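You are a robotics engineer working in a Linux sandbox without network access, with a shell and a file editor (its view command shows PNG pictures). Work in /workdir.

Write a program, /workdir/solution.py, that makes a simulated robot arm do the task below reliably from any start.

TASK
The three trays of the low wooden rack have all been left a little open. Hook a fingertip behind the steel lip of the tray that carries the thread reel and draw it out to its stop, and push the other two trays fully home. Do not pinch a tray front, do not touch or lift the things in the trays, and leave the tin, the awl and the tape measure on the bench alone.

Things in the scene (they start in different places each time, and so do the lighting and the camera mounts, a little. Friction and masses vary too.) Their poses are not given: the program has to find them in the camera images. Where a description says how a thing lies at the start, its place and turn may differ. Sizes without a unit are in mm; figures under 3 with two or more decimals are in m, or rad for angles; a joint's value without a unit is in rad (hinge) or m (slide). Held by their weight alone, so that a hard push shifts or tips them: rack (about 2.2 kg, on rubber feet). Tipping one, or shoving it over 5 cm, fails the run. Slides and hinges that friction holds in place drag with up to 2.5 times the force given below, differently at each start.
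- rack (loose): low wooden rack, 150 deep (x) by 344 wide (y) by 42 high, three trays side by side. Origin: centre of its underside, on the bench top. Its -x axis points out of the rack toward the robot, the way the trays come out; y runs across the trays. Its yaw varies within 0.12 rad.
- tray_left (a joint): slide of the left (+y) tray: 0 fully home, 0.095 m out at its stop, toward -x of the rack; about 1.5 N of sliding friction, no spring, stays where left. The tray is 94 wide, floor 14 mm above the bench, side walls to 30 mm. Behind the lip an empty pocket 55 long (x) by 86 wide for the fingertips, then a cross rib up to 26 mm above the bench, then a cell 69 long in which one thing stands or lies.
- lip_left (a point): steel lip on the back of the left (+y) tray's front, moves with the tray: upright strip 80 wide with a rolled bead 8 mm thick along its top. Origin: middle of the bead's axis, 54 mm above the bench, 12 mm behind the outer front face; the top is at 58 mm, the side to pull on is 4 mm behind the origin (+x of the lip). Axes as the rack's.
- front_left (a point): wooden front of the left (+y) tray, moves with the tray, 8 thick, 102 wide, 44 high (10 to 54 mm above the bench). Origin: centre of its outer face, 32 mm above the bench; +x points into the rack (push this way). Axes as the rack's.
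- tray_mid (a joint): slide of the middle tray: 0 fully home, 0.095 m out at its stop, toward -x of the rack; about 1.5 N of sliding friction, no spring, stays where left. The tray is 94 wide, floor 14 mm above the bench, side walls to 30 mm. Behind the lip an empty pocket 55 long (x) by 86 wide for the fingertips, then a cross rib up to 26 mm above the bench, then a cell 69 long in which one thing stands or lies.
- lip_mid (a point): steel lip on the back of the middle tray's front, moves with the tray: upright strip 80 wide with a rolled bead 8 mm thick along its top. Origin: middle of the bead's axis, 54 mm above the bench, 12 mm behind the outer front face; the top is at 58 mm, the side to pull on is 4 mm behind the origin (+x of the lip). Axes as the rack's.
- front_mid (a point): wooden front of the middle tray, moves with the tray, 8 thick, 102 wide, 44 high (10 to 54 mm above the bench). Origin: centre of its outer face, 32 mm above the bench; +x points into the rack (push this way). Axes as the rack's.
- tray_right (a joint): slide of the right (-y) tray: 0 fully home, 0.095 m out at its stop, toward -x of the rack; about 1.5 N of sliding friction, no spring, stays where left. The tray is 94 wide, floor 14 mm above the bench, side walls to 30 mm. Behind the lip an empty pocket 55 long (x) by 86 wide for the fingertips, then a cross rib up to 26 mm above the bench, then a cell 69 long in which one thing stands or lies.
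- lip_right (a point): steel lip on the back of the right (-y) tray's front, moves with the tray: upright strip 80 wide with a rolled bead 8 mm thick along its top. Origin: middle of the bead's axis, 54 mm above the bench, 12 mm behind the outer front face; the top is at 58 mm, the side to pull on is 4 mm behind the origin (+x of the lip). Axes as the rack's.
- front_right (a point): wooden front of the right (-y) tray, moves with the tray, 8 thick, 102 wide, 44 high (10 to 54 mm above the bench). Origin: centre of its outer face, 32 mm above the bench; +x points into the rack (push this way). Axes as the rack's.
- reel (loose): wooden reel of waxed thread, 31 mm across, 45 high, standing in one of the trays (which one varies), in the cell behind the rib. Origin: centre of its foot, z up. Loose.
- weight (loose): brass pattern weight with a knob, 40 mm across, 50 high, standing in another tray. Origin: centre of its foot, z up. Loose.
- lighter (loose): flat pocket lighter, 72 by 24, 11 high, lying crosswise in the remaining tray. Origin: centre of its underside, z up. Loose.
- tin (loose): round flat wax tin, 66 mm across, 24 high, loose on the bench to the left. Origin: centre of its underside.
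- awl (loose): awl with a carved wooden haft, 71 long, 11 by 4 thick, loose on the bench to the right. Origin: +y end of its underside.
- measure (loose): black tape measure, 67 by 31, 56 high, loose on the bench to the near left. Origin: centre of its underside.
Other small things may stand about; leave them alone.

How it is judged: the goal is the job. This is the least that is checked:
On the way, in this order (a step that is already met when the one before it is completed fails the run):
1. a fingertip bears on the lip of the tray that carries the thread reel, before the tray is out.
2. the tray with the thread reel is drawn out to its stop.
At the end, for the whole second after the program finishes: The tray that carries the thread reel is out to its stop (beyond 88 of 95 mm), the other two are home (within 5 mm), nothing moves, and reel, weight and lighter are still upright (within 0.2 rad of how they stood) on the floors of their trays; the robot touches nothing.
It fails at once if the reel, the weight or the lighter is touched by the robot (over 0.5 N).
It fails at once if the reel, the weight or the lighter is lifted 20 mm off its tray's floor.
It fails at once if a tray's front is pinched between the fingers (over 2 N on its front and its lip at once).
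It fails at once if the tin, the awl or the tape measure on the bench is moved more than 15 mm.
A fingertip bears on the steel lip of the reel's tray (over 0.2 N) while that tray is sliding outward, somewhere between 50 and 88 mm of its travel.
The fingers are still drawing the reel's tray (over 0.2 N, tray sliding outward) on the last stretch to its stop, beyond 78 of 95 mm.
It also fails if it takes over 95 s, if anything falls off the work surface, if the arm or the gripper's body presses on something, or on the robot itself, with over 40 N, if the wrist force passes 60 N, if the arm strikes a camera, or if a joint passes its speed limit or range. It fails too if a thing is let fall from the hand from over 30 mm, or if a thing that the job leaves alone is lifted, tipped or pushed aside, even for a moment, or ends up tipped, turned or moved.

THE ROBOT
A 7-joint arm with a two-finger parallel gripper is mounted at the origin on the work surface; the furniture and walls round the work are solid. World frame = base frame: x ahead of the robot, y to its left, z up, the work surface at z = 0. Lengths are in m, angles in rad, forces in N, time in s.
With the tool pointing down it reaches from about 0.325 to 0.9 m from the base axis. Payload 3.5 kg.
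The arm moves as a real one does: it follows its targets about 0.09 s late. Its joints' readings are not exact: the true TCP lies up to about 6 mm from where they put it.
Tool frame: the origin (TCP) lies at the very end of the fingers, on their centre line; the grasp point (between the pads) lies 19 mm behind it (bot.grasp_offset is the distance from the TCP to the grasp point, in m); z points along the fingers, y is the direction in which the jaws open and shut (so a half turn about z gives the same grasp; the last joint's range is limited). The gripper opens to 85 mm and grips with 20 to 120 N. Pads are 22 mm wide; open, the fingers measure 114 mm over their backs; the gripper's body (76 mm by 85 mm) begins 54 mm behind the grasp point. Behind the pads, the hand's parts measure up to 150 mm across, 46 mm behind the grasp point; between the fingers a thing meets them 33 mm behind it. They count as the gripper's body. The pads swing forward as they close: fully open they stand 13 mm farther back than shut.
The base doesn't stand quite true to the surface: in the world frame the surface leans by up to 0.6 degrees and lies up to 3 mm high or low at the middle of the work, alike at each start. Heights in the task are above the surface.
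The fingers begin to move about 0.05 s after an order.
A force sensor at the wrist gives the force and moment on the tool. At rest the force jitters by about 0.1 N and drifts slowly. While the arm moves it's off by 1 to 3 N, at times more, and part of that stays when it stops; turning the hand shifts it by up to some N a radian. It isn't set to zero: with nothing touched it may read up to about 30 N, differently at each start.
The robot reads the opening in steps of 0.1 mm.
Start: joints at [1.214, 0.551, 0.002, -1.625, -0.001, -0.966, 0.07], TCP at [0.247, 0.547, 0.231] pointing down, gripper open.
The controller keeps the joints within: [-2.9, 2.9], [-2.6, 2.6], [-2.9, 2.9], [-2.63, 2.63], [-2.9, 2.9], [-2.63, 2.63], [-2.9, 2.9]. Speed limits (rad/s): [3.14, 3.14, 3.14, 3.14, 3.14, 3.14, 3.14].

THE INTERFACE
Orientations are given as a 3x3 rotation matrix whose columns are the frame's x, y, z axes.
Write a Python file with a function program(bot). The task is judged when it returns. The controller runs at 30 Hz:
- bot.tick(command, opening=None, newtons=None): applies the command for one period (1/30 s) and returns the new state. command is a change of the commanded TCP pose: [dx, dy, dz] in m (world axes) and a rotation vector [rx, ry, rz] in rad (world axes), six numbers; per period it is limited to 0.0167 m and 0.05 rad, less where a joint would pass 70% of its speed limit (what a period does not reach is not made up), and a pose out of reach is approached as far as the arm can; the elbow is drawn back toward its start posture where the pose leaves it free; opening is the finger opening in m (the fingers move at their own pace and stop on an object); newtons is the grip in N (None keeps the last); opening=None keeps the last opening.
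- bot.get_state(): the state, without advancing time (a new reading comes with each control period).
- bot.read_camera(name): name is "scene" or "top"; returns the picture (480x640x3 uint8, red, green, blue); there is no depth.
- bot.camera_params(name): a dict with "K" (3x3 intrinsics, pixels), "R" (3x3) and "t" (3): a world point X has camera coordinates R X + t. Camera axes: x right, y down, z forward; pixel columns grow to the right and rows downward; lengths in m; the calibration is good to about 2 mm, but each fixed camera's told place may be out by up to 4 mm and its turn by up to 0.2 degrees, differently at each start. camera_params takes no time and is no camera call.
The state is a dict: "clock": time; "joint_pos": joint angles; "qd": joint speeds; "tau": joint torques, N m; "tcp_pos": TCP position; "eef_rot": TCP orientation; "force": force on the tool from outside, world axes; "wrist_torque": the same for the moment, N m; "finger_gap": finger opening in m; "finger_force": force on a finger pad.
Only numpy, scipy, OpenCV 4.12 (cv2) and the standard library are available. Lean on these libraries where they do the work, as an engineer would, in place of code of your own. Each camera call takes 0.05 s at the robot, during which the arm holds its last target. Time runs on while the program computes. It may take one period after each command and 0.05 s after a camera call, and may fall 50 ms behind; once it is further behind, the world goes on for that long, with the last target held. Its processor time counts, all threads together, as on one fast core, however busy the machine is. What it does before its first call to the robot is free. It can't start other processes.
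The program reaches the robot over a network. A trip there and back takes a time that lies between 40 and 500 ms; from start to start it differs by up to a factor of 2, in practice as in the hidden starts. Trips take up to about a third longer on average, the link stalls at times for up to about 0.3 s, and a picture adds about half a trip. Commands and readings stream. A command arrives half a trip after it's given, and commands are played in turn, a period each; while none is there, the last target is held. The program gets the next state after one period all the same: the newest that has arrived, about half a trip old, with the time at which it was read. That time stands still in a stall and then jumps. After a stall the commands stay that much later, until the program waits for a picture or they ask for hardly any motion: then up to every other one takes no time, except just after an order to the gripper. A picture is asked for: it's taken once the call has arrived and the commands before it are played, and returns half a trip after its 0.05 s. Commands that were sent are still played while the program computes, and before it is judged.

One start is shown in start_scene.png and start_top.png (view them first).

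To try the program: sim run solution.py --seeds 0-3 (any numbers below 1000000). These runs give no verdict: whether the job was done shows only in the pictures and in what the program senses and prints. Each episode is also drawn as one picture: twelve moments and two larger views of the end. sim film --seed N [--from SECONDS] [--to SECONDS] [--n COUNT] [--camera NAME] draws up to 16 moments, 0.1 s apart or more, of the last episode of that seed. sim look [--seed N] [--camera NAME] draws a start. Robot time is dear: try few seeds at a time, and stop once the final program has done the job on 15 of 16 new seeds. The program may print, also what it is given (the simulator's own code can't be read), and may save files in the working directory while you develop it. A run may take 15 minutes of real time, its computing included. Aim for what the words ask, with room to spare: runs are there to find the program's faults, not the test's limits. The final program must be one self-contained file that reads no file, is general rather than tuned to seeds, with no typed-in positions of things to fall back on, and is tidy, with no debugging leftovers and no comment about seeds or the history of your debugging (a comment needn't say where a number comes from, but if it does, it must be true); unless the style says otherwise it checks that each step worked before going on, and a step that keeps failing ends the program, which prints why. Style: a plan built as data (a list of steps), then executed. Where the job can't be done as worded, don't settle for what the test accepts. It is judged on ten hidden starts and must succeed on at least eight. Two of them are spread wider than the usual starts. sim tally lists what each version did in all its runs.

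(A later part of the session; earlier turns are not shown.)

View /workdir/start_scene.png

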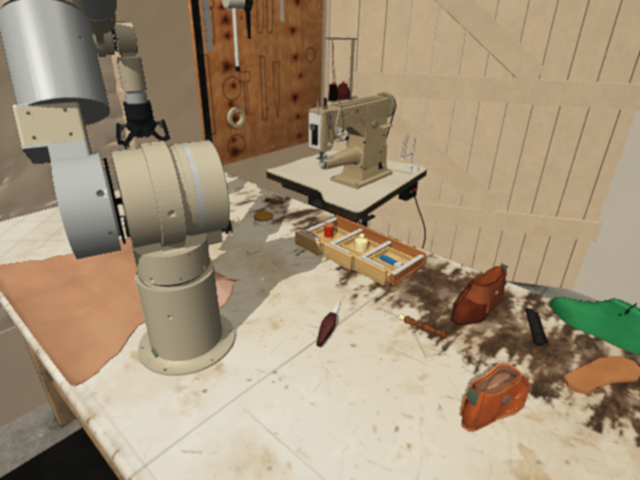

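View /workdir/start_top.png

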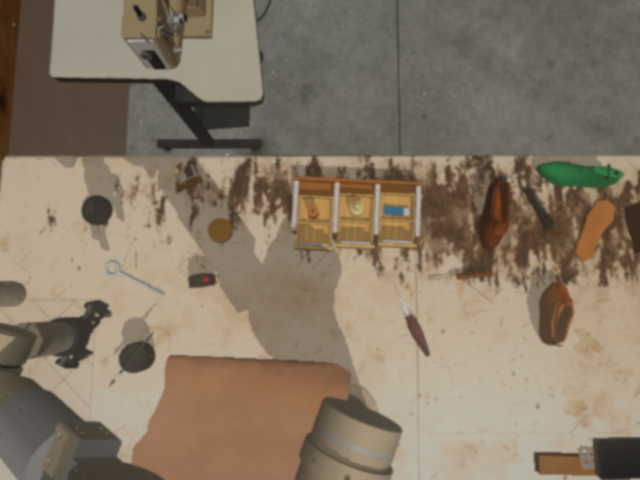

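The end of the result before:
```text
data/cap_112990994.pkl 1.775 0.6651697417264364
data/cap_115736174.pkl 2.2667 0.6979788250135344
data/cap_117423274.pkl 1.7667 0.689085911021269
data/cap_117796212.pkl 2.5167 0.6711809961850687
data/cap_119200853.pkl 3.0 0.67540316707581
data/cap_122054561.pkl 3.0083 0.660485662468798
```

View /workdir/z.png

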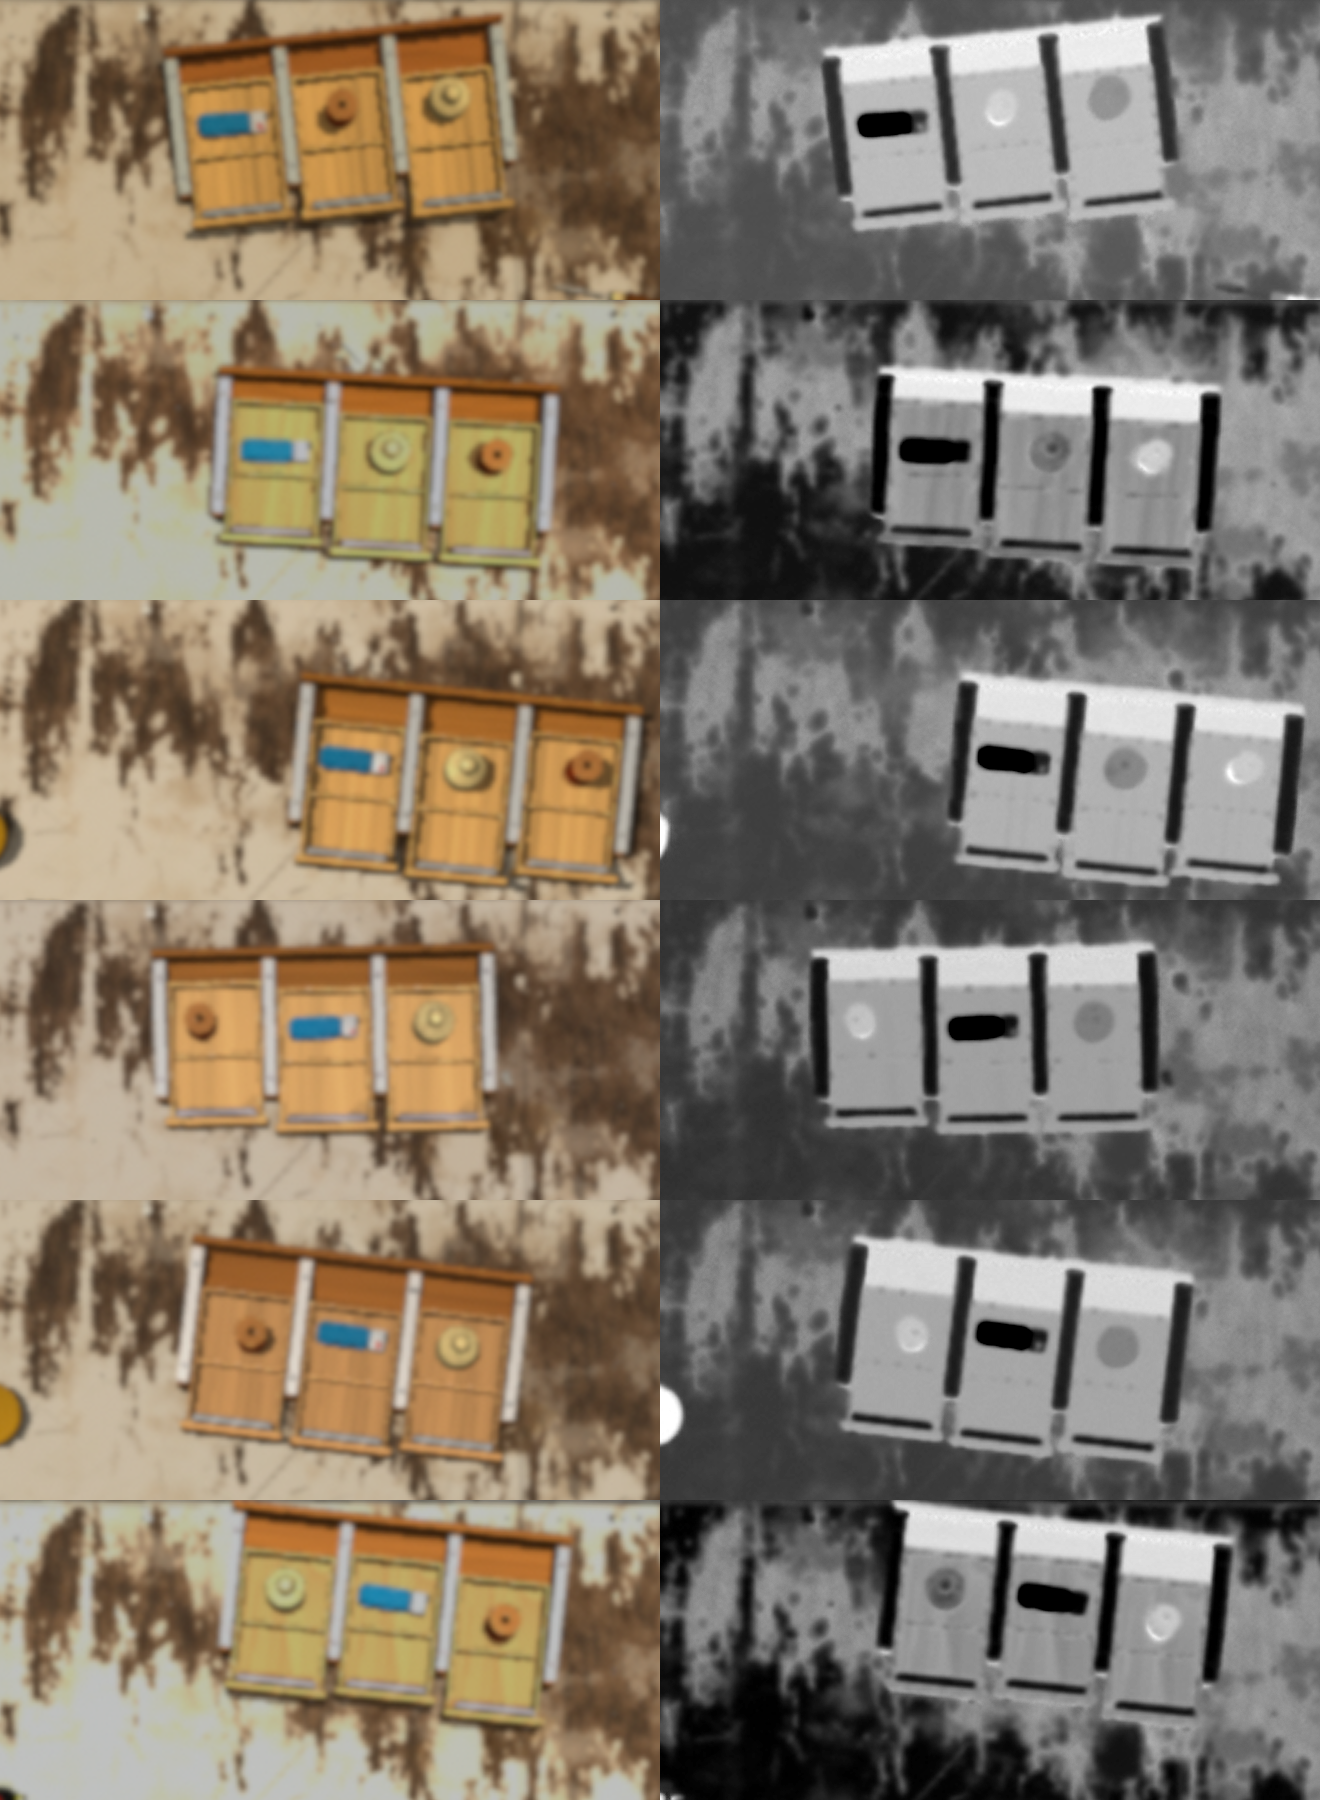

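```bash
cd /workdir; cat > vis.py <<'E'
from dataclasses import dataclass

import cv2
import numpy as np
from scipy.ndimage import gaussian_filter, gaussian_filter1d
from scipy.optimize import minimize
from scipy.spatial.transform import Rotation

# The rack, in its own frame (m).
TRAY_Y = {"left": 0.110, "mid": 0.0, "right": -0.110}
RAIL_Y = (0.165, 0.055, -0.055, -0.165)
RAIL_X = (-0.071, 0.067)
RAIL_HALF_WIDTH = 0.008
RACK_HALF_DEPTH = 0.075
RACK_HEIGHT = 0.042
TRAVEL = 0.095
LIP_HOME_X = -0.071
LIP_Z = 0.054


class StepFailed(Exception):
    """A step did not have the effect it should have."""


@dataclass
class Rack:
    x: float
    y: float
    yaw: float

    @property
    def axes(self):
        return Rotation.from_euler("z", self.yaw).as_matrix()

    def to_world(self, points):
        return np.asarray(points) @ self.axes.T + [self.x, self.y, 0.0]

    def to_local(self, points):
        return (np.asarray(points) - [self.x, self.y, 0.0]) @ self.axes


class View:
    """One picture as colour ratios, which shadows hardly change, read at world points."""

    def __init__(self, bot, camera):
        self.params = bot.camera_params(camera)
        rgb = bot.read_camera(camera).astype(np.float32) + 1.0
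        red, green, blue = cv2.split(rgb)
        self.wood = 1.0 - blue / rgb.max(axis=2)
        self.red = (red - green) / (red + green)

    def sample(self, channel, points):
        K, R, t = (np.asarray(self.params[key]) for key in "KRt")
        rays = (points @ R.T + t) @ K.T
        pixels = (rays[..., :2] / rays[..., 2:]).astype(np.float32)
        return cv2.remap(channel, pixels, None, cv2.INTER_LINEAR, borderMode=cv2.BORDER_REPLICATE)


def grid(xs, ys, z):
    x, y = np.meshgrid(xs, ys, indexing="ij")
    return np.stack([x, y, np.full_like(x, z)], axis=-1)


def span(half, step):
    count = round(half / step)
    return step * np.arange(-count, count + 1)


def rack_template(step):
    """Points on the rack's top, how wooden each should look, and which are free of tray contents."""
    points = grid(span(0.084, step), span(0.171, step), RACK_HEIGHT)
    x, y = points[..., 0], points[..., 1]
    off_rail = np.abs(y[..., None] - RAIL_Y).min(axis=-1)

    def inside(depth):
        return np.clip(0.5 + depth / 0.006, 0.0, 1.0)

    rail = inside(RAIL_HALF_WIDTH - off_rail) * inside(x - RAIL_X[0]) * inside(RAIL_X[1] - x)
    wood = (0.7 + 0.3 * inside(x - 0.055)) * (1.0 - rail)
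    wood += (0.4 - wood) * inside(x - RACK_HALF_DEPTH)
    steady = ((off_rail < 0.016) & (x > RAIL_X[0] + 0.008)) | (x > RAIL_X[1])
    return points, wood.astype(np.float32), steady


def search_rack(top):
    """Coarse pose of the rack, searched over all the bench the arm can work on."""
    step = 0.003
    _, wood, steady = rack_template(step)
    kernel = (wood - wood[steady].mean()) * steady
    area = grid(np.arange(0.25, 0.95, step), span(0.6, step), RACK_HEIGHT)
    found = []
    for yaw in span(0.3, 0.03):
        points = Rack(0.0, 0.0, yaw).to_world(area)
        match = cv2.filter2D(top.sample(top.wood, points), -1, kernel)
        _, score, _, (col, row) = cv2.minMaxLoc(match)
        found.append((score, *points[row, col, :2], yaw))
    return Rack(*max(found)[1:])


def refine_rack(top, guess):
    points, wood, steady = rack_template(0.002)

    def mismatch(pose):
        seen = top.sample(top.wood, Rack(*pose).to_world(points))
        return -np.corrcoef(seen[steady], wood[steady])[0, 1]

    start = np.array([guess.x, guess.y, guess.yaw])
    simplex = np.vstack([start, start + np.diag([0.003, 0.003, 0.02])])
    fit = minimize(mismatch, start, method="Nelder-Mead",
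                   options={"initial_simplex": simplex, "xatol": 2e-4, "fatol": 1e-3})
    top.fit=-fit.fun
    if not -fit.fun > 0.75:
        raise StepFailed(f"the rack is not recognised (match {-fit.fun:.2f})")
    return Rack(*fit.x)


def measure_opening(top, rack, tray):
    """How far a tray is out, from its lip: a steel line between wooden front and wooden pocket."""
    step = 0.0005
    front, pocket = round(0.008 / step), round(0.040 / step)
    xs = np.arange(LIP_HOME_X - TRAVEL - 0.020, LIP_HOME_X + 0.052, step)
    strip = grid(xs, TRAY_Y[tray] + span(0.030, 0.002), LIP_Z)
    wood = gaussian_filter1d(top.sample(top.wood, rack.to_world(strip)).mean(axis=1), 3)
    contrast, x = max(
        ((wood[i - front] + wood[i + front:i + pocket].min()) / 2 - wood[i], xs[i])
        for i in range(front, len(xs) - pocket)
        if wood[i] <= wood[i - 1:i + 2].min())
    top.con=getattr(top,'con',[])+[contrast]
    if contrast < 0.1:
        raise StepFailed(f"the lip of the {tray} tray is not seen")
    return LIP_HOME_X - x


def redness(view, rack, tray, opening, height):
    """Redness of the reddest reel-sized patch at a height over a tray's cell."""
    step = 0.002
    cell = grid(LIP_HOME_X - opening + 0.092 + span(0.026, step), TRAY_Y[tray] + span(0.030, step), height)
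    return gaussian_filter(view.sample(view.red, rack.to_world(cell)), 0.006 / step).max()
E
cat > tv.py <<'E'
import sys,glob,pickle,time
from vis import *
np.set_printoptions(precision=3,suppress=True,linewidth=200)
class B:
    def __init__(s,d): s.d=d
    def camera_params(s,c): return s.d[c+'_p']
    def read_camera(s,c): return s.d[c][0]
D=[pickle.load(open(f,'rb')) for f in sorted(glob.glob('data/cap*'))]
for f in [f'looks/top_{s}.png' for s in range(10,34)]+['start_top.png']:
    p=dict(D[3]['top_p']); p['t']=p['t']-[0,0,.01]
    D.append({'top':[cv2.imread(f)[...,::-1].copy()],'top_p':p})
T=[];A=[]
for d in D:
    t=time.process_time();v=View(B(d),'top'); g=search_rack(v); r=refine_rack(v,g); o={k:measure_opening(v,r,k) for k in TRAY_Y}
    a=np.array([redness(v,r,k,o[k],.059) for k in o]); b=''
    if 'scene' in d: b=np.array([redness(View(B(d),'scene'),r,k,o[k],.04) for k in o])
    print(np.array([r.x,r.y,r.yaw,v.fit]),np.array(list(o.values()))*1000,np.array(v.con),a,b,round(time.process_time()-t,2))
    P=r.to_world(grid(np.arange(.1,-.15,-.001),np.arange(.19,-.19,-.001),.054))
    im=v.sample(d['top'][0],P)[...,::-1].copy()
    if 'scene' in d:A.append(v.sample(d['top'][0],r.to_world(grid(np.arange(.1,-.15,-.001),np.arange(.19,-.19,-.001),.042))))
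    for i,k in enumerate(o): cv2.circle(im,(round(190-TRAY_Y[k]*1000),round(100-(LIP_HOME_X-o[k])*1000)),4,(0,0,255) if i==a.argmax() else (255,0,0),-1)
    cv2.rectangle(im,(18,25),(362,175),(0,255,0)); T.append(im)
T+=[T[0]*0]*(-len(T)%4)
cv2.imwrite('z.png',np.vstack([np.hstack(T[i:i+4]) for i in range(0,len(T),4)]))
A=np.mean(A,0); print(np.c_[100-np.arange(250),A[:,[135,245]].mean(1)][np.r_[18:40,164:182]].round()); print(np.c_[190-np.arange(380),A[150:165].mean(0)[:,2]][np.r_[12:38:2,122:148:2,232:258:2,342:368:2]].round().T)
E
python3 tv.py
```

View /workdir/z.png

```text
[ 0.593 -0.01   0.105  0.95 ] [23.  25.5 35. ] [0.353 0.353 0.355] [0.156 0.24  0.155] [0.141 0.597 0.135] 0.17
[ 0.551 -0.054 -0.052  0.927] [18. 26. 27.] [0.273 0.269 0.273] [0.05  0.06  0.214] [0.122 0.119 0.589] 0.17
[ 0.537 -0.135 -0.1    0.953] [32.5 35.5 22.5] [0.34  0.342 0.343] [0.148 0.149 0.264] [0.162 0.17  0.588] 0.16
[0.579 0.006 0.021 0.962] [19. 27. 28.] [0.329 0.333 0.334] [0.211 0.138 0.139] [0.548 0.126 0.122] 0.16
[ 0.57  -0.023 -0.117  0.951] [35.5 38.5 31.5] [0.361 0.359 0.357] [0.216 0.16  0.16 ] [0.33  0.144 0.144] 0.16
[ 0.606 -0.064 -0.106  0.927] [29.  23.5 34. ] [0.339 0.339 0.334] [0.093 0.094 0.202] [0.115 0.128 0.425] 0.16
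[ 0.576 -0.112 -0.071  0.857] [25.  16.5 29.5] [0.359 0.369 0.383] [0.159 0.247 0.162]  0.14
[ 0.558  0.041 -0.135  0.96 ] [18.  37.  16.5] [0.363 0.365 0.365] [0.162 0.231 0.16 ]  0.14
[ 0.545  0.018 -0.117  0.884] [21.5 19.  29.5] [0.365 0.363 0.369] [0.142 0.141 0.211]  0.14
[ 0.616  0.123 -0.053  0.956] [19.5 40.5 32. ] [0.355 0.354 0.363] [0.136 0.194 0.136]  0.13
[ 0.531 -0.126  0.1    0.961] [31.5 29.5 35. ] [0.393 0.395 0.391] [0.222 0.146 0.146]  0.14
[ 0.569  0.051 -0.113  0.944] [30.5 20.  34. ] [0.289 0.287 0.29 ] [0.099 0.099 0.186]  0.13
[ 0.576 -0.119 -0.044  0.885] [27.5 13.5 34. ] [0.354 0.356 0.355] [0.132 0.223 0.129]  0.14
[ 0.587 -0.04  -0.027  0.955] [24. 28. 29.] [0.315 0.317 0.317] [0.22  0.16  0.163]  0.14
[ 0.528 -0.069 -0.099  0.885] [36.  27.  29.5] [0.391 0.386 0.392] [0.13  0.219 0.13 ]  0.13
[ 0.592 -0.015 -0.096  0.89 ] [19. 29. 31.] [0.338 0.354 0.365] [0.21  0.158 0.159]  0.13
[0.535 0.019 0.013 0.939] [26.5 18.5 19.5] [0.381 0.383 0.365] [0.137 0.139 0.229]  0.13
[ 0.517  0.134 -0.137  0.916] [30.  38.  24.5] [0.314 0.321 0.33 ] [0.192 0.147 0.147]  0.13
[ 0.583 -0.025  0.009  0.853] [23.  35.5 32. ] [0.318 0.309 0.311] [0.209 0.06  0.089]  0.14
[ 0.577 -0.046 -0.136  0.886] [28.5 33.5 18. ] [0.363 0.368 0.367] [0.145 0.249 0.146]  0.13
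[ 0.549 -0.1   -0.013  0.933] [31.5 31.5 39. ] [0.283 0.312 0.322] [0.178 0.039 0.079]  0.13
[ 0.566 -0.    -0.066  0.909] [14.5 19.  37.5] [0.336 0.32  0.316] [0.218 0.16  0.16 ]  0.13
[ 0.544 -0.096  0.041  0.926] [33.5 27.  29. ] [0.396 0.402 0.408] [0.131 0.132 0.206]  0.14
[ 0.563 -0.006 -0.073  0.878] [35.  32.  14.5] [0.381 0.384 0.382] [0.14  0.139 0.233]  0.13
[ 0.581  0.195 -0.103  0.959] [17.  23.5 36.5] [0.377 0.374 0.375] [0.122 0.121 0.214]  0.13
[ 0.521 -0.002 -0.065  0.941] [18.  16.  25.5] [0.388 0.384 0.39 ] [0.222 0.161 0.16 ]  0.13
[ 0.549 -0.098 -0.007  0.896] [33.  34.5 22. ] [0.369 0.376 0.389] [0.133 0.133 0.251]  0.13
[ 0.542 -0.105 -0.026  0.849] [30.  14.5 15. ] [0.394 0.338 0.355] [0.21  0.116 0.105]  0.14
[ 0.53   0.057 -0.052  0.919] [31.5 38.5 38.5] [0.324 0.325 0.325] [0.185 0.075 0.076]  0.14
[ 0.579  0.035 -0.064  0.913] [26.5 21.  30.5] [0.376 0.376 0.374] [0.22  0.13  0.129]  0.13
[ 0.538 -0.032 -0.057  0.901] [33.  23.5 16. ] [0.306 0.34  0.345] [0.221 0.129 0.129]  0.13
[[ 82. 137. 115.  89.]
 [ 81. 136. 113.  88.]
 [ 80. 136. 111.  85.]
 [ 79. 136. 109.  81.]
 [ 78. 136. 105.  76.]
 [ 77. 137. 101.  70.]
 [ 76. 139.  98.  63.]
 [ 75. 140.  95.  56.]
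 [ 74. 142.  92.  50.]
 [ 73. 142.  90.  45.]
 [ 72. 141.  88.  42.]
 [ 71. 137.  85.  41.]
 [ 70. 133.  84.  43.]
 [ 69. 130.  86.  49.]
 [ 68. 128.  90.  59.]
 [ 67. 129.  97.  72.]
 [ 66. 135. 109.  88.]
 [ 65. 144. 123. 106.]
 [ 64. 154. 137. 122.]
 [ 63. 163. 150. 137.]
 [ 62. 172. 161. 150.]
 [ 61. 178. 170. 160.]
 [-64. 192. 188. 180.]
 [-65. 191. 187. 179.]
 [-66. 190. 185. 176.]
 [-67. 187. 181. 172.]
 [-68. 184. 175. 166.]
 [-69. 178. 167. 156.]
 [-70. 169. 156. 143.]
 [-71. 159. 141. 127.]
 [-72. 146. 125. 109.]
 [-73. 132. 108.  90.]
 [-74. 118.  93.  73.]
 [-75. 106.  80.  60.]
 [-76.  97.  72.  51.]
 [-77.  93.  69.  48.]
 [-78.  94.  72.  51.]
 [-79.  97.  76.  55.]
 [-80. 102.  82.  61.]
 [-81. 108.  87.  66.]]
[[ 178.  176.  174.  172.  170.  168.  166.  164.  162.  160.  158.  156.  154.   68.   66.   64.   62.   60.   58.   56.   54.   52.   50.   48.   46.   44.  -42.  -44.  -46.  -48.  -50.  -52.
   -54.  -56.  -58.  -60.  -62.  -64.  -66. -152. -154. -156. -158. -160. -162. -164. -166. -168. -170. -172. -174. -176.]
 [ 126.  122.  120.  126.  143.  161.  173.  176.  171.  157.  133.  105.   85.   82.   82.   92.  113.  138.  160.  171.  173.  166.  150.  126.  102.   86.   75.   80.   94.  117.  143.  162.
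   171.  171.  163.  144.  119.   96.   84.   71.   83.  103.  131.  154.  167.  170.  167.  154.  131.  104.   82.   72.]]
```

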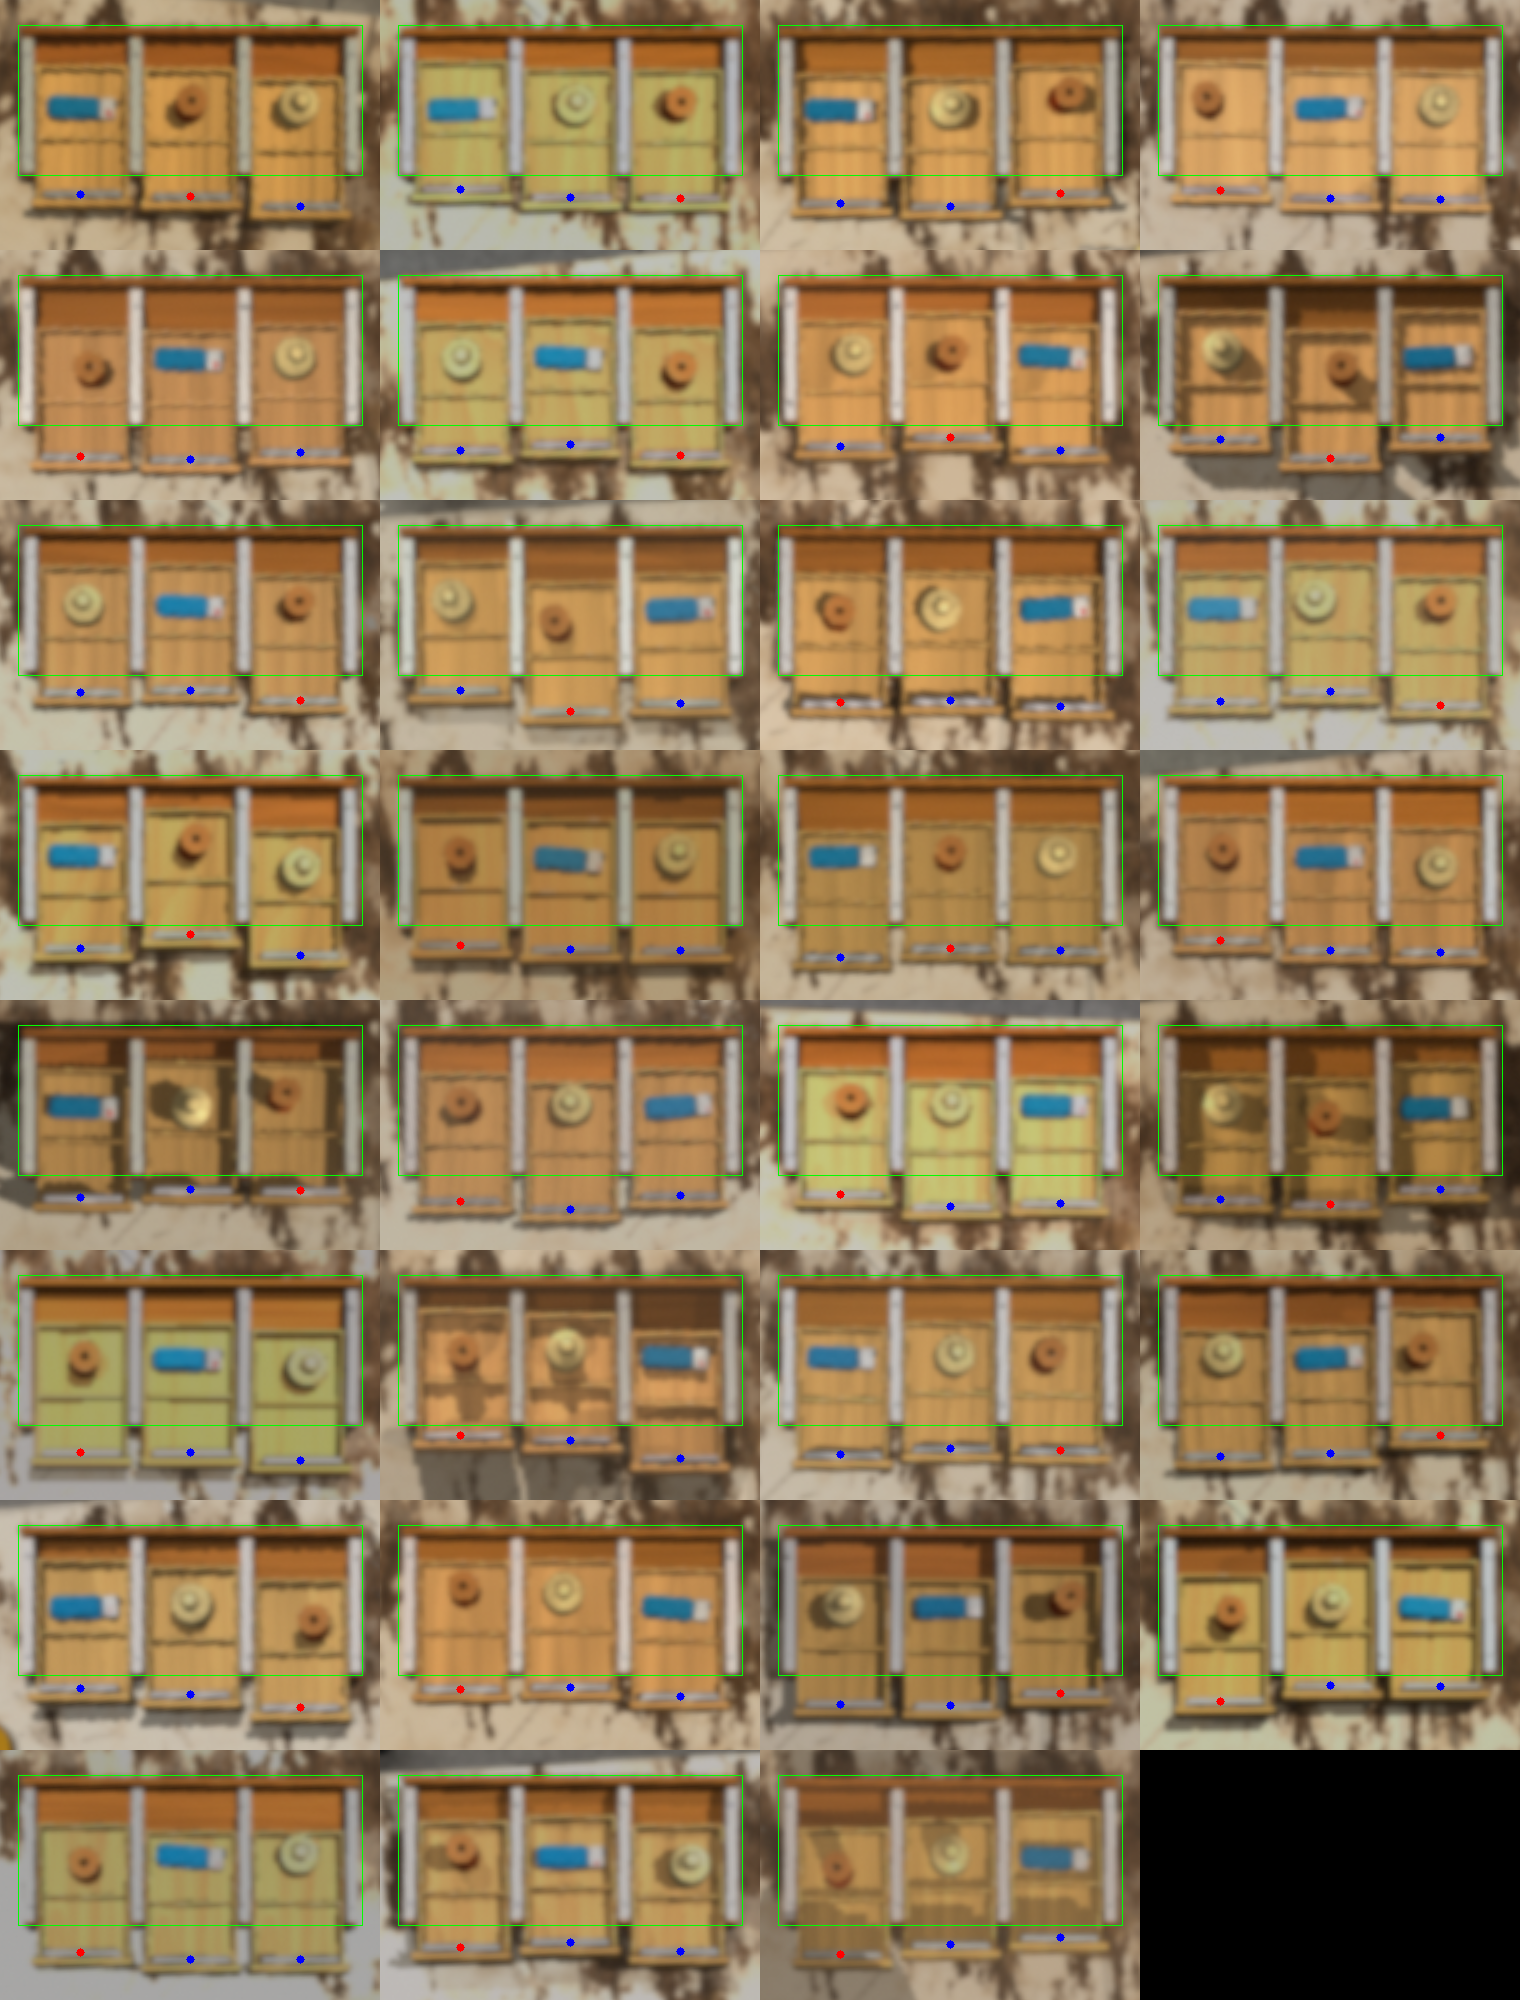

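```bash
cd /workdir; cat > solution.py <<'E'
"""Draw out the tray that carries the thread reel and push the other two home.

The top camera gives the rack's pose and how far each tray is out. The shut
fingers serve as pusher and as hook, so nothing is ever gripped. Every stroke
ends with a slow creep until the wrist feels the tray's stop, and is then
checked in a new picture.
"""
from collections import deque
from dataclasses import dataclass
from typing import Callable

import cv2
import numpy as np
from scipy.ndimage import gaussian_filter, gaussian_filter1d
from scipy.optimize import minimize
from scipy.spatial.transform import Rotation

# The rack, in its own frame (m).
TRAY_Y = {"left": 0.110, "mid": 0.0, "right": -0.110}
RAIL_Y = (0.165, 0.055, -0.055, -0.165)  # steel rails on top of the dividers
RAIL_FRONT_X, RAIL_BACK_X = -0.071, 0.067
RAIL_HALF_WIDTH = 0.008
RACK_HALF_DEPTH = 0.075
RACK_HEIGHT = 0.042
TRAVEL = 0.095
LIP_HOME_X = -0.071  # axis of the bead when the tray is home
LIP_Z = 0.054
LIP_TO_FACE = 0.012
BEAD_RADIUS = 0.004

# The strokes (m, s, N).
PERIOD = 1 / 30
PAD_HALF_WIDTH = 0.011
HOVER_Z = 0.095
PUSH_Z = 0.030
HOOK_Z = 0.037
PUSH_CLEARANCE = 0.020  # between finger and tray front on the way down
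HOOK_CLEARANCE = 0.014  # between finger and bead on the way down
SLIDE_SPEED = 0.04
CREEP_SPEED = 0.004
SIGHT_MARGIN = 0.014  # doubt about a stop's place from the camera alone
TOUCH_MARGIN = 0.007  # the same once a stop has been felt
STOP_FORCE = 5.0
BUMP_FORCE = 8.0
TOLERANCE = 0.003
ATTEMPTS = 3
TIME_LIMIT = 95.0
ATTEMPT_TIME = 20.0


class StepFailed(Exception):
    """A step did not have the effect it should have."""


# ---------------------------------------------------------------- seeing

@dataclass
class Rack:
    x: float
    y: float
    yaw: float

    @property
    def axes(self):
        return Rotation.from_euler("z", self.yaw).as_matrix()

    def to_world(self, points):
        return np.asarray(points) @ self.axes.T + [self.x, self.y, 0.0]

    def to_local(self, points):
        return (np.asarray(points) - [self.x, self.y, 0.0]) @ self.axes


class View:
    """One picture as colour ratios, which shadows hardly change, read at world points."""

    def __init__(self, bot, camera):
        self.params = bot.camera_params(camera)
        rgb = bot.read_camera(camera).astype(np.float32) + 1.0
        red, green, blue = cv2.split(rgb)
        self.wood = 1.0 - blue / rgb.max(axis=2)
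        self.red = (red - green) / (red + green)

    def sample(self, channel, points):
        K, R, t = (np.asarray(self.params[key]) for key in "KRt")
        rays = (points @ R.T + t) @ K.T
        pixels = (rays[..., :2] / rays[..., 2:]).astype(np.float32)
        return cv2.remap(channel, pixels, None, cv2.INTER_LINEAR, borderMode=cv2.BORDER_REPLICATE)


def grid(xs, ys, z):
    x, y = np.meshgrid(xs, ys, indexing="ij")
    return np.stack([x, y, np.full_like(x, z)], axis=-1)


def span(half, step):
    count = round(half / step)
    return step * np.arange(-count, count + 1)


def rack_template(step):
    """Points on the rack's top, how wooden each should look, and which do not depend on the trays."""
    points = grid(span(0.084, step), span(0.171, step), RACK_HEIGHT)
    x, y = points[..., 0], points[..., 1]
    off_rail = np.abs(y[..., None] - RAIL_Y).min(axis=-1)

    def inside(depth):
        return np.clip(0.5 + depth / 0.006, 0.0, 1.0)

    rail = inside(RAIL_HALF_WIDTH - off_rail) * inside(RAIL_BACK_X - x)
    wood = (0.7 + 0.3 * inside(x - 0.055)) * (1.0 - rail)
    wood += (0.4 - wood) * inside(x - RACK_HALF_DEPTH)
    steady = ((off_rail < 0.016) & (x > RAIL_FRONT_X + 0.008)) | (x > RAIL_BACK_X)
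    return points, wood.astype(np.float32), steady


def search_rack(top):
    """Coarse pose of the rack, searched over all the bench ahead of the arm."""
    step = 0.003
    _, wood, steady = rack_template(step)
    kernel = (wood - wood[steady].mean()) * steady
    area = grid(np.arange(0.25, 0.95, step), span(0.6, step), RACK_HEIGHT)
    found = []
    for yaw in span(0.3, 0.03):
        points = Rack(0.0, 0.0, yaw).to_world(area)
        match = cv2.filter2D(top.sample(top.wood, points), -1, kernel)
        _, score, _, (col, row) = cv2.minMaxLoc(match)
        found.append((score, *points[row, col, :2], yaw))
    return np.array(max(found)[1:])


def find_rack(top):
    """Pose of the rack: a template fit, with its depth set by where the rails meet the back wall."""
    points, wood, steady = rack_template(0.002)

    def mismatch(pose):
        seen = top.sample(top.wood, Rack(*pose).to_world(points))
        return -np.corrcoef(seen[steady], wood[steady])[0, 1]

    start = search_rack(top)
    simplex = np.vstack([start, start + np.diag([0.003, 0.003, 0.02])])
    fit = minimize(mismatch, start, method="Nelder-Mead",
                   options={"initial_simplex": simplex, "xatol": 2e-4, "fatol": 1e-3})
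    if not -fit.fun > 0.65:
        raise StepFailed(f"the rack is not recognised (match {-fit.fun:.2f})")
    rack = Rack(*fit.x)

    shifts = span(0.007, 0.00025)
    rail_ends = grid(RAIL_BACK_X + shifts, np.add.outer(RAIL_Y, span(0.003, 0.001)).ravel(), RACK_HEIGHT)
    rise = np.maximum.accumulate(top.sample(top.wood, rack.to_world(rail_ends)).mean(axis=1))
    shift = np.interp((rise[0] + rise[-1]) / 2, rise, shifts)
    return Rack(*rack.to_world([shift, 0.0, 0.0])[:2], rack.yaw)


def measure_opening(top, rack, tray):
    """How far a tray is out, from its lip: a steel line between wooden front and wooden pocket."""
    step = 0.0005
    front, pocket = round(0.008 / step), round(0.040 / step)
    xs = np.arange(LIP_HOME_X - TRAVEL - 0.020, LIP_HOME_X + 0.052, step)
    strip = grid(xs, TRAY_Y[tray] + span(0.030, 0.002), LIP_Z)
    wood = gaussian_filter1d(top.sample(top.wood, rack.to_world(strip)).mean(axis=1), 3)
    lines = [((wood[i - front] + wood[i + front:i + pocket].min()) / 2 - wood[i], xs[i])
             for i in range(front, len(xs) - pocket) if wood[i] == wood[i - 1:i + 2].min()]
    contrast, x = max(lines, default=(0.0, None))
    if contrast < 0.12:
        raise StepFailed(f"the lip of the {tray} tray is not seen")
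    return LIP_HOME_X - x


def redness(view, rack, tray, opening, height):
    """Redness of the reddest small patch at a height over a tray's cell."""
    step = 0.002
    centre = LIP_HOME_X - opening + 0.092
    cell = grid(centre + span(0.026, step), TRAY_Y[tray] + span(0.030, step), height)
    return gaussian_filter(view.sample(view.red, rack.to_world(cell)), 0.006 / step).max()


def find_reel(top, scene, rack, openings):
    """The tray with the reel, known by its reddish end from above and its red thread from the side."""
    ranked = sorted((redness(top, rack, tray, out, 0.059) + redness(scene, rack, tray, out, 0.040), tray)
                    for tray, out in openings.items())
    if ranked[-1][0] - ranked[-2][0] < 0.04:
        raise StepFailed("no tray clearly holds the reel")
    return ranked[-1][1]


# ---------------------------------------------------------------- moving

def eased(seconds):
    """Progress from 0 to 1, one value a period, with a gentle start and end."""
    count = max(int(np.ceil(seconds / PERIOD)), 10)
    return (1 - np.cos(np.pi * np.arange(1, count + 1) / count)) / 2


def cylindrical(point):
    return np.array([np.hypot(*point[:2]), np.arctan2(point[1], point[0]), point[2]])


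class Arm:
    """Streams commands within the controller's limits and keeps track of the commanded pose."""

    def __init__(self, bot):
        self.bot = bot
        self.state = bot.get_state()
        self.forces = deque([self.state["force"]], maxlen=5)
        self.adopt_reading()

    def adopt_reading(self):
        self.position = np.array(self.state["tcp_pos"])
        self.rotation = Rotation.from_matrix(self.state["eef_rot"])

    @property
    def force(self):
        return np.median(self.forces, axis=0)

    def tick(self, position=None, turn=(0.0, 0.0, 0.0), **gripper):
        position = self.position if position is None else position
        self.state = self.bot.tick([*(position - self.position), *turn], **gripper)
        self.position = position
        self.rotation = Rotation.from_rotvec(turn) * self.rotation
        self.forces.append(self.state["force"])

    def wait_until(self, condition, hold, timeout):
        """Stand still until the readings have met a condition for `hold` seconds of their own clock."""
        start = since = self.state["clock"]
        while self.state["clock"] - start < timeout:
            self.tick()
            if not condition(self.state):
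                since = self.state["clock"]
            elif self.state["clock"] - since >= hold:
                return True
        return False

    def settle(self, hold=0.15):
        """Wait for the delayed readings to show the arm at rest on its target."""
        def arrived(state):
            return np.linalg.norm(state["tcp_pos"] - self.position) < 0.003 and np.abs(state["qd"]).max() < 0.01
        return self.wait_until(arrived, hold, timeout=2.0)

    def swing(self, goal, rotation):
        """Free move in an arc round the base."""
        for _ in range(ATTEMPTS):
            start = cylindrical(self.position)
            change = cylindrical(goal) - start
            turn = (rotation * self.rotation.inv()).as_rotvec()
            length = max(np.linalg.norm(change * [1.0, 0.55, 1.0]), 0.5 * np.linalg.norm(turn))
            shares = eased(max(2.0 * np.sqrt(length), length / 0.28))
            for share, gain in zip(shares, np.diff(shares, prepend=0.0)):
                radius, angle, z = start + share * change
                self.tick(np.array([radius * np.cos(angle), radius * np.sin(angle), z]), gain * turn)
            if self.settle(hold=0.0):
                return
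            self.adopt_reading()
        raise StepFailed(f"the arm does not reach {np.round(goal, 3)}")

    def line(self, goal, speed, limit=np.inf):
        """Straight move. Returns False, short of the goal, if the force against it rises by `limit`."""
        start, rest = self.position, self.force
        length = np.linalg.norm(goal - start)
        for share in eased(length / speed):
            self.tick(start + share * (goal - start))
            if (rest - self.force) @ (goal - start) / max(length, 1e-6) > limit:
                return False
        return True

    def creep(self, direction, distance):
        """Edge on until something solid resists. Returns where the TCP met it, or None."""
        rest = self.force
        for _ in range(round(distance / (CREEP_SPEED * PERIOD))):
            self.tick(self.position + direction * CREEP_SPEED * PERIOD)
            if (rest - self.force) @ direction > STOP_FORCE:
                return np.array(self.state["tcp_pos"])
        return None


# ---------------------------------------------------------------- the job

class Job:
    """What is known about the rack, and the actions and checks that steps are made of."""

    def __init__(self, bot):
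        self.bot = bot
        self.arm = Arm(bot)
        self.park = (self.arm.position, self.arm.rotation)
        self.rack = None
        self.openings = {}
        self.reel_tray = None
        self.offset = 0.0  # felt minus seen, along the rack's x
        self.margin = SIGHT_MARGIN

    def look(self):
        if np.linalg.norm(self.arm.position - self.park[0]) > 0.01:
            self.arm.swing(*self.park)
        top = View(self.bot, "top")
        self.rack = find_rack(top)
        self.openings = {tray: measure_opening(top, self.rack, tray) for tray in TRAY_Y}
        print("trays out (mm):", ", ".join(f"{tray} {out * 1000:.1f}" for tray, out in self.openings.items()))
        return top

    def survey(self):
        top = self.look()
        self.reel_tray = find_reel(top, View(self.bot, "scene"), self.rack, self.openings)

    def shut_fingers(self):
        self.arm.tick(opening=0.0, newtons=40.0)
        if not self.arm.wait_until(lambda state: state["finger_gap"] < 0.003, hold=0.0, timeout=3.0):
            raise StepFailed("the fingers do not shut")

    def push_home(self, tray):
        self.stroke(tray, 0.0, -(LIP_TO_FACE + PAD_HALF_WIDTH), PUSH_Z, PUSH_CLEARANCE)

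    def draw_out(self, tray):
        self.stroke(tray, TRAVEL, BEAD_RADIUS + PAD_HALF_WIDTH, HOOK_Z, HOOK_CLEARANCE)

    def stroke(self, tray, goal, lip_to_tcp, height, clearance):
        """Lower the fingers on one side of a tray's front, slide the tray to its stop and lift clear."""
        arm, rack = self.arm, self.rack
        sense = -np.sign(lip_to_tcp)
        seen_stop_x = LIP_HOME_X - goal + lip_to_tcp
        entry_x = LIP_HOME_X - self.openings[tray] + lip_to_tcp + self.offset - sense * clearance

        def at(x, z):
            return rack.to_world([x, TRAY_Y[tray], z])

        arm.swing(at(entry_x, HOVER_Z), Rotation.from_euler("xz", [np.pi, rack.yaw]))
        if not (arm.line(at(entry_x, height), SLIDE_SPEED, BUMP_FORCE) and arm.settle()):
            arm.line(at(entry_x, HOVER_Z), 0.1)
            raise StepFailed("the fingers met something on the way down")

        arm.line(at(seen_stop_x + self.offset - sense * self.margin, height), SLIDE_SPEED, BUMP_FORCE)
        arm.settle()
        contact = arm.creep(sense * rack.axes[:, 0], 2 * self.margin + 0.004)
        exit_x = rack.to_local(arm.state["tcp_pos"])[0] - sense * 0.008
        arm.line(at(exit_x, height), SLIDE_SPEED)
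        arm.line(at(exit_x, HOVER_Z), 0.1)
        if contact is not None:
            self.offset = rack.to_local(contact)[0] - seen_stop_x
            self.margin = TOUCH_MARGIN

    def check_trays(self, goals):
        self.look()
        for tray, goal in goals.items():
            if abs(self.openings[tray] - goal) > TOLERANCE:
                raise StepFailed(f"the {tray} tray is {self.openings[tray] * 1000:.0f} mm out, "
                                 f"not {goal * 1000:.0f}")


@dataclass
class Step:
    name: str
    action: Callable
    args: tuple = ()
    expect: dict | None = None  # tray openings that the camera must show afterwards


PREPARATION = [
    Step("find the rack and the reel", Job.survey),
    Step("shut the fingers", Job.shut_fingers),
]


def build_plan(reel_tray):
    """The pushes come first: the stops felt there correct the aim into the narrow pocket."""
    plan = [Step(f"push the {tray} tray home", Job.push_home, (tray,), {tray: 0.0})
            for tray in TRAY_Y if tray != reel_tray]
    plan.append(Step(f"draw the {reel_tray} tray out", Job.draw_out, (reel_tray,), {reel_tray: TRAVEL}))
    return plan


def execute(job, plan):
    for step in plan:
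        for attempt in range(1, ATTEMPTS + 1):
            if job.arm.state["clock"] > TIME_LIMIT - ATTEMPT_TIME:
                raise StepFailed(f"no time is left to {step.name}")
            try:
                step.action(job, *step.args)
                if step.expect:
                    job.check_trays(step.expect)
            except StepFailed as reason:
                if attempt == ATTEMPTS:
                    raise StepFailed(f"could not {step.name}: {reason}") from reason
                print(f"trying again to {step.name}: {reason}")
            else:
                print(f"done: {step.name}")
                break


def program(bot):
    job = Job(bot)
    try:
        execute(job, PREPARATION)
        execute(job, build_plan(job.reel_tray))
    except StepFailed as reason:
        print(f"stopped: {reason}")
E
cat > logtail.py <<'E'

import pickle
_program=program
class _Log:
    def __init__(s,b): s.b=b; s.L=[]; s.I=[]; s.grasp_offset=b.grasp_offset
    def tick(s,c,**k):
        r=s.b.tick(c,**k); s.L.append((np.array(c),dict(r),_ph[0])); return r
    def get_state(s): return s.b.get_state()
    def camera_params(s,c): return s.b.camera_params(c)
    def read_camera(s,c):
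        i=s.b.read_camera(c); s.I.append((c,i,s.b.camera_params(c))); return i
_ph=['']
def _w(n):
    f=getattr(Arm,n)
    def g(s,*a,**k):
        _ph[0]=n; r=f(s,*a,**k); _ph[0]=''
        if r is False or (n=='creep' and r is None): print('   !!',n,r,s.state['clock'])
        return r
    setattr(Arm,n,g)
for _n in('swing','line','creep','settle'):_w(_n)
_lk=Job.look
def _look(s,*a):
    r=_lk(s,*a); print('   t=%.1f rack %.4f %.4f %.4f offset %.1f'%(s.arm.state['clock'],s.rack.x,s.rack.y,s.rack.yaw,s.offset*1000)); return r
Job.look=_look
def program(bot):
    b=_Log(bot)
    try:_program(b)
    finally:
        n='data/run_%d.pkl'%int(b.I[0][1].astype(np.int64).sum()); print(n); pickle.dump((b.L,b.I),open(n,'wb'))
E
sed 's/^TOLERANCE = .*/TOLERANCE = 0.008/' solution.py | cat - logtail.py > dev.py; time sim run dev.py --seeds 0-1; python3 -c "import matplotlib"
```

```text
seed 0: ran (82.32 s, 0.98 s of it while the program computed)
  peaks (forces smoothed over 0.04 s; joint_speed as a share of its limit): {'wrist_N': 20.66, 'joint_speed': 0.21}
  printed:
    trays out (mm): left 35.5, mid 38.0, right 31.0
       t=0.0 rack 0.5701 -0.0233 -0.1169 offset 0.0
    done: find the rack and the reel
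    done: shut the fingers
       !! settle False 7.2333
       !! settle False 9.5917
       !! settle False 25.5917
       !! settle False 27.7833
    trays out (mm): left 35.0, mid -2.0, right 31.0
       t=29.3 rack 0.5701 -0.0232 -0.1158 offset 1.5
    done: push the mid tray home
       !! settle False 35.4833
       !! settle False 37.9417
       !! settle False 51.3583
       !! settle False 53.675
    trays out (mm): left 35.0, mid -2.0, right -1.5
       t=54.8 rack 0.5701 -0.0232 -0.1146 offset 0.7
    done: push the right tray home
       !! settle False 60.2667
       !! settle False 62.5167
       !! creep None 73.1333
       !! settle False 78.3333
    trays out (mm): left 93.0, mid -2.0, right -1.5
       t=79.4 rack 0.5616 -0.0199 -0.0968 offset 0.7
    done: draw the left tray out
    data/run_119200853.pkl
seed 1: ran (75.34 s, 0.94 s of it while the program computed)
  peaks (forces smoothed over 0.04 s; joint_speed as a share of its limit): {'wrist_N': 17.49, 'joint_speed': 0.24}
  printed:
    trays out (mm): left 23.0, mid 25.5, right 35.0
       t=0.0 rack 0.5932 -0.0097 0.1046 offset 0.0
    done: find the rack and the reel
    done: shut the fingers
       !! settle False 6.025
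       !! settle False 8.3417
       !! settle False 23.6083
       !! settle False 25.9917
    trays out (mm): left -2.5, mid 25.5, right 35.0
       t=26.4 rack 0.5932 -0.0098 0.1034 offset 7.0
    done: push the left tray home
       !! settle False 32.1417
       !! settle False 46.3
       !! settle False 48.6
    trays out (mm): left -2.5, mid 25.5, right -3.0
       t=49.3 rack 0.5932 -0.0098 0.1040 offset 6.1
    done: push the right tray home
       !! settle False 54.6
       !! settle False 70.275
       !! settle False 72.6167
    trays out (mm): left -2.5, mid 92.0, right -3.0
       t=73.0 rack 0.5932 -0.0097 0.1042 offset 6.3
    done: draw the mid tray out
    data/run_112990994.pkl
seed 0 drawn, picture: /workdir/pics/film_8_0.png
seed 1 drawn, picture: /workdir/pics/film_8_1.png
2 run

real	2m8.315s
user	0m0.037s
sys	0m0.000s
Traceback (most recent call last):
  File "<string>", line 1, in <module>
    import matplotlib
ModuleNotFoundError: No module named 'matplotlib'
```

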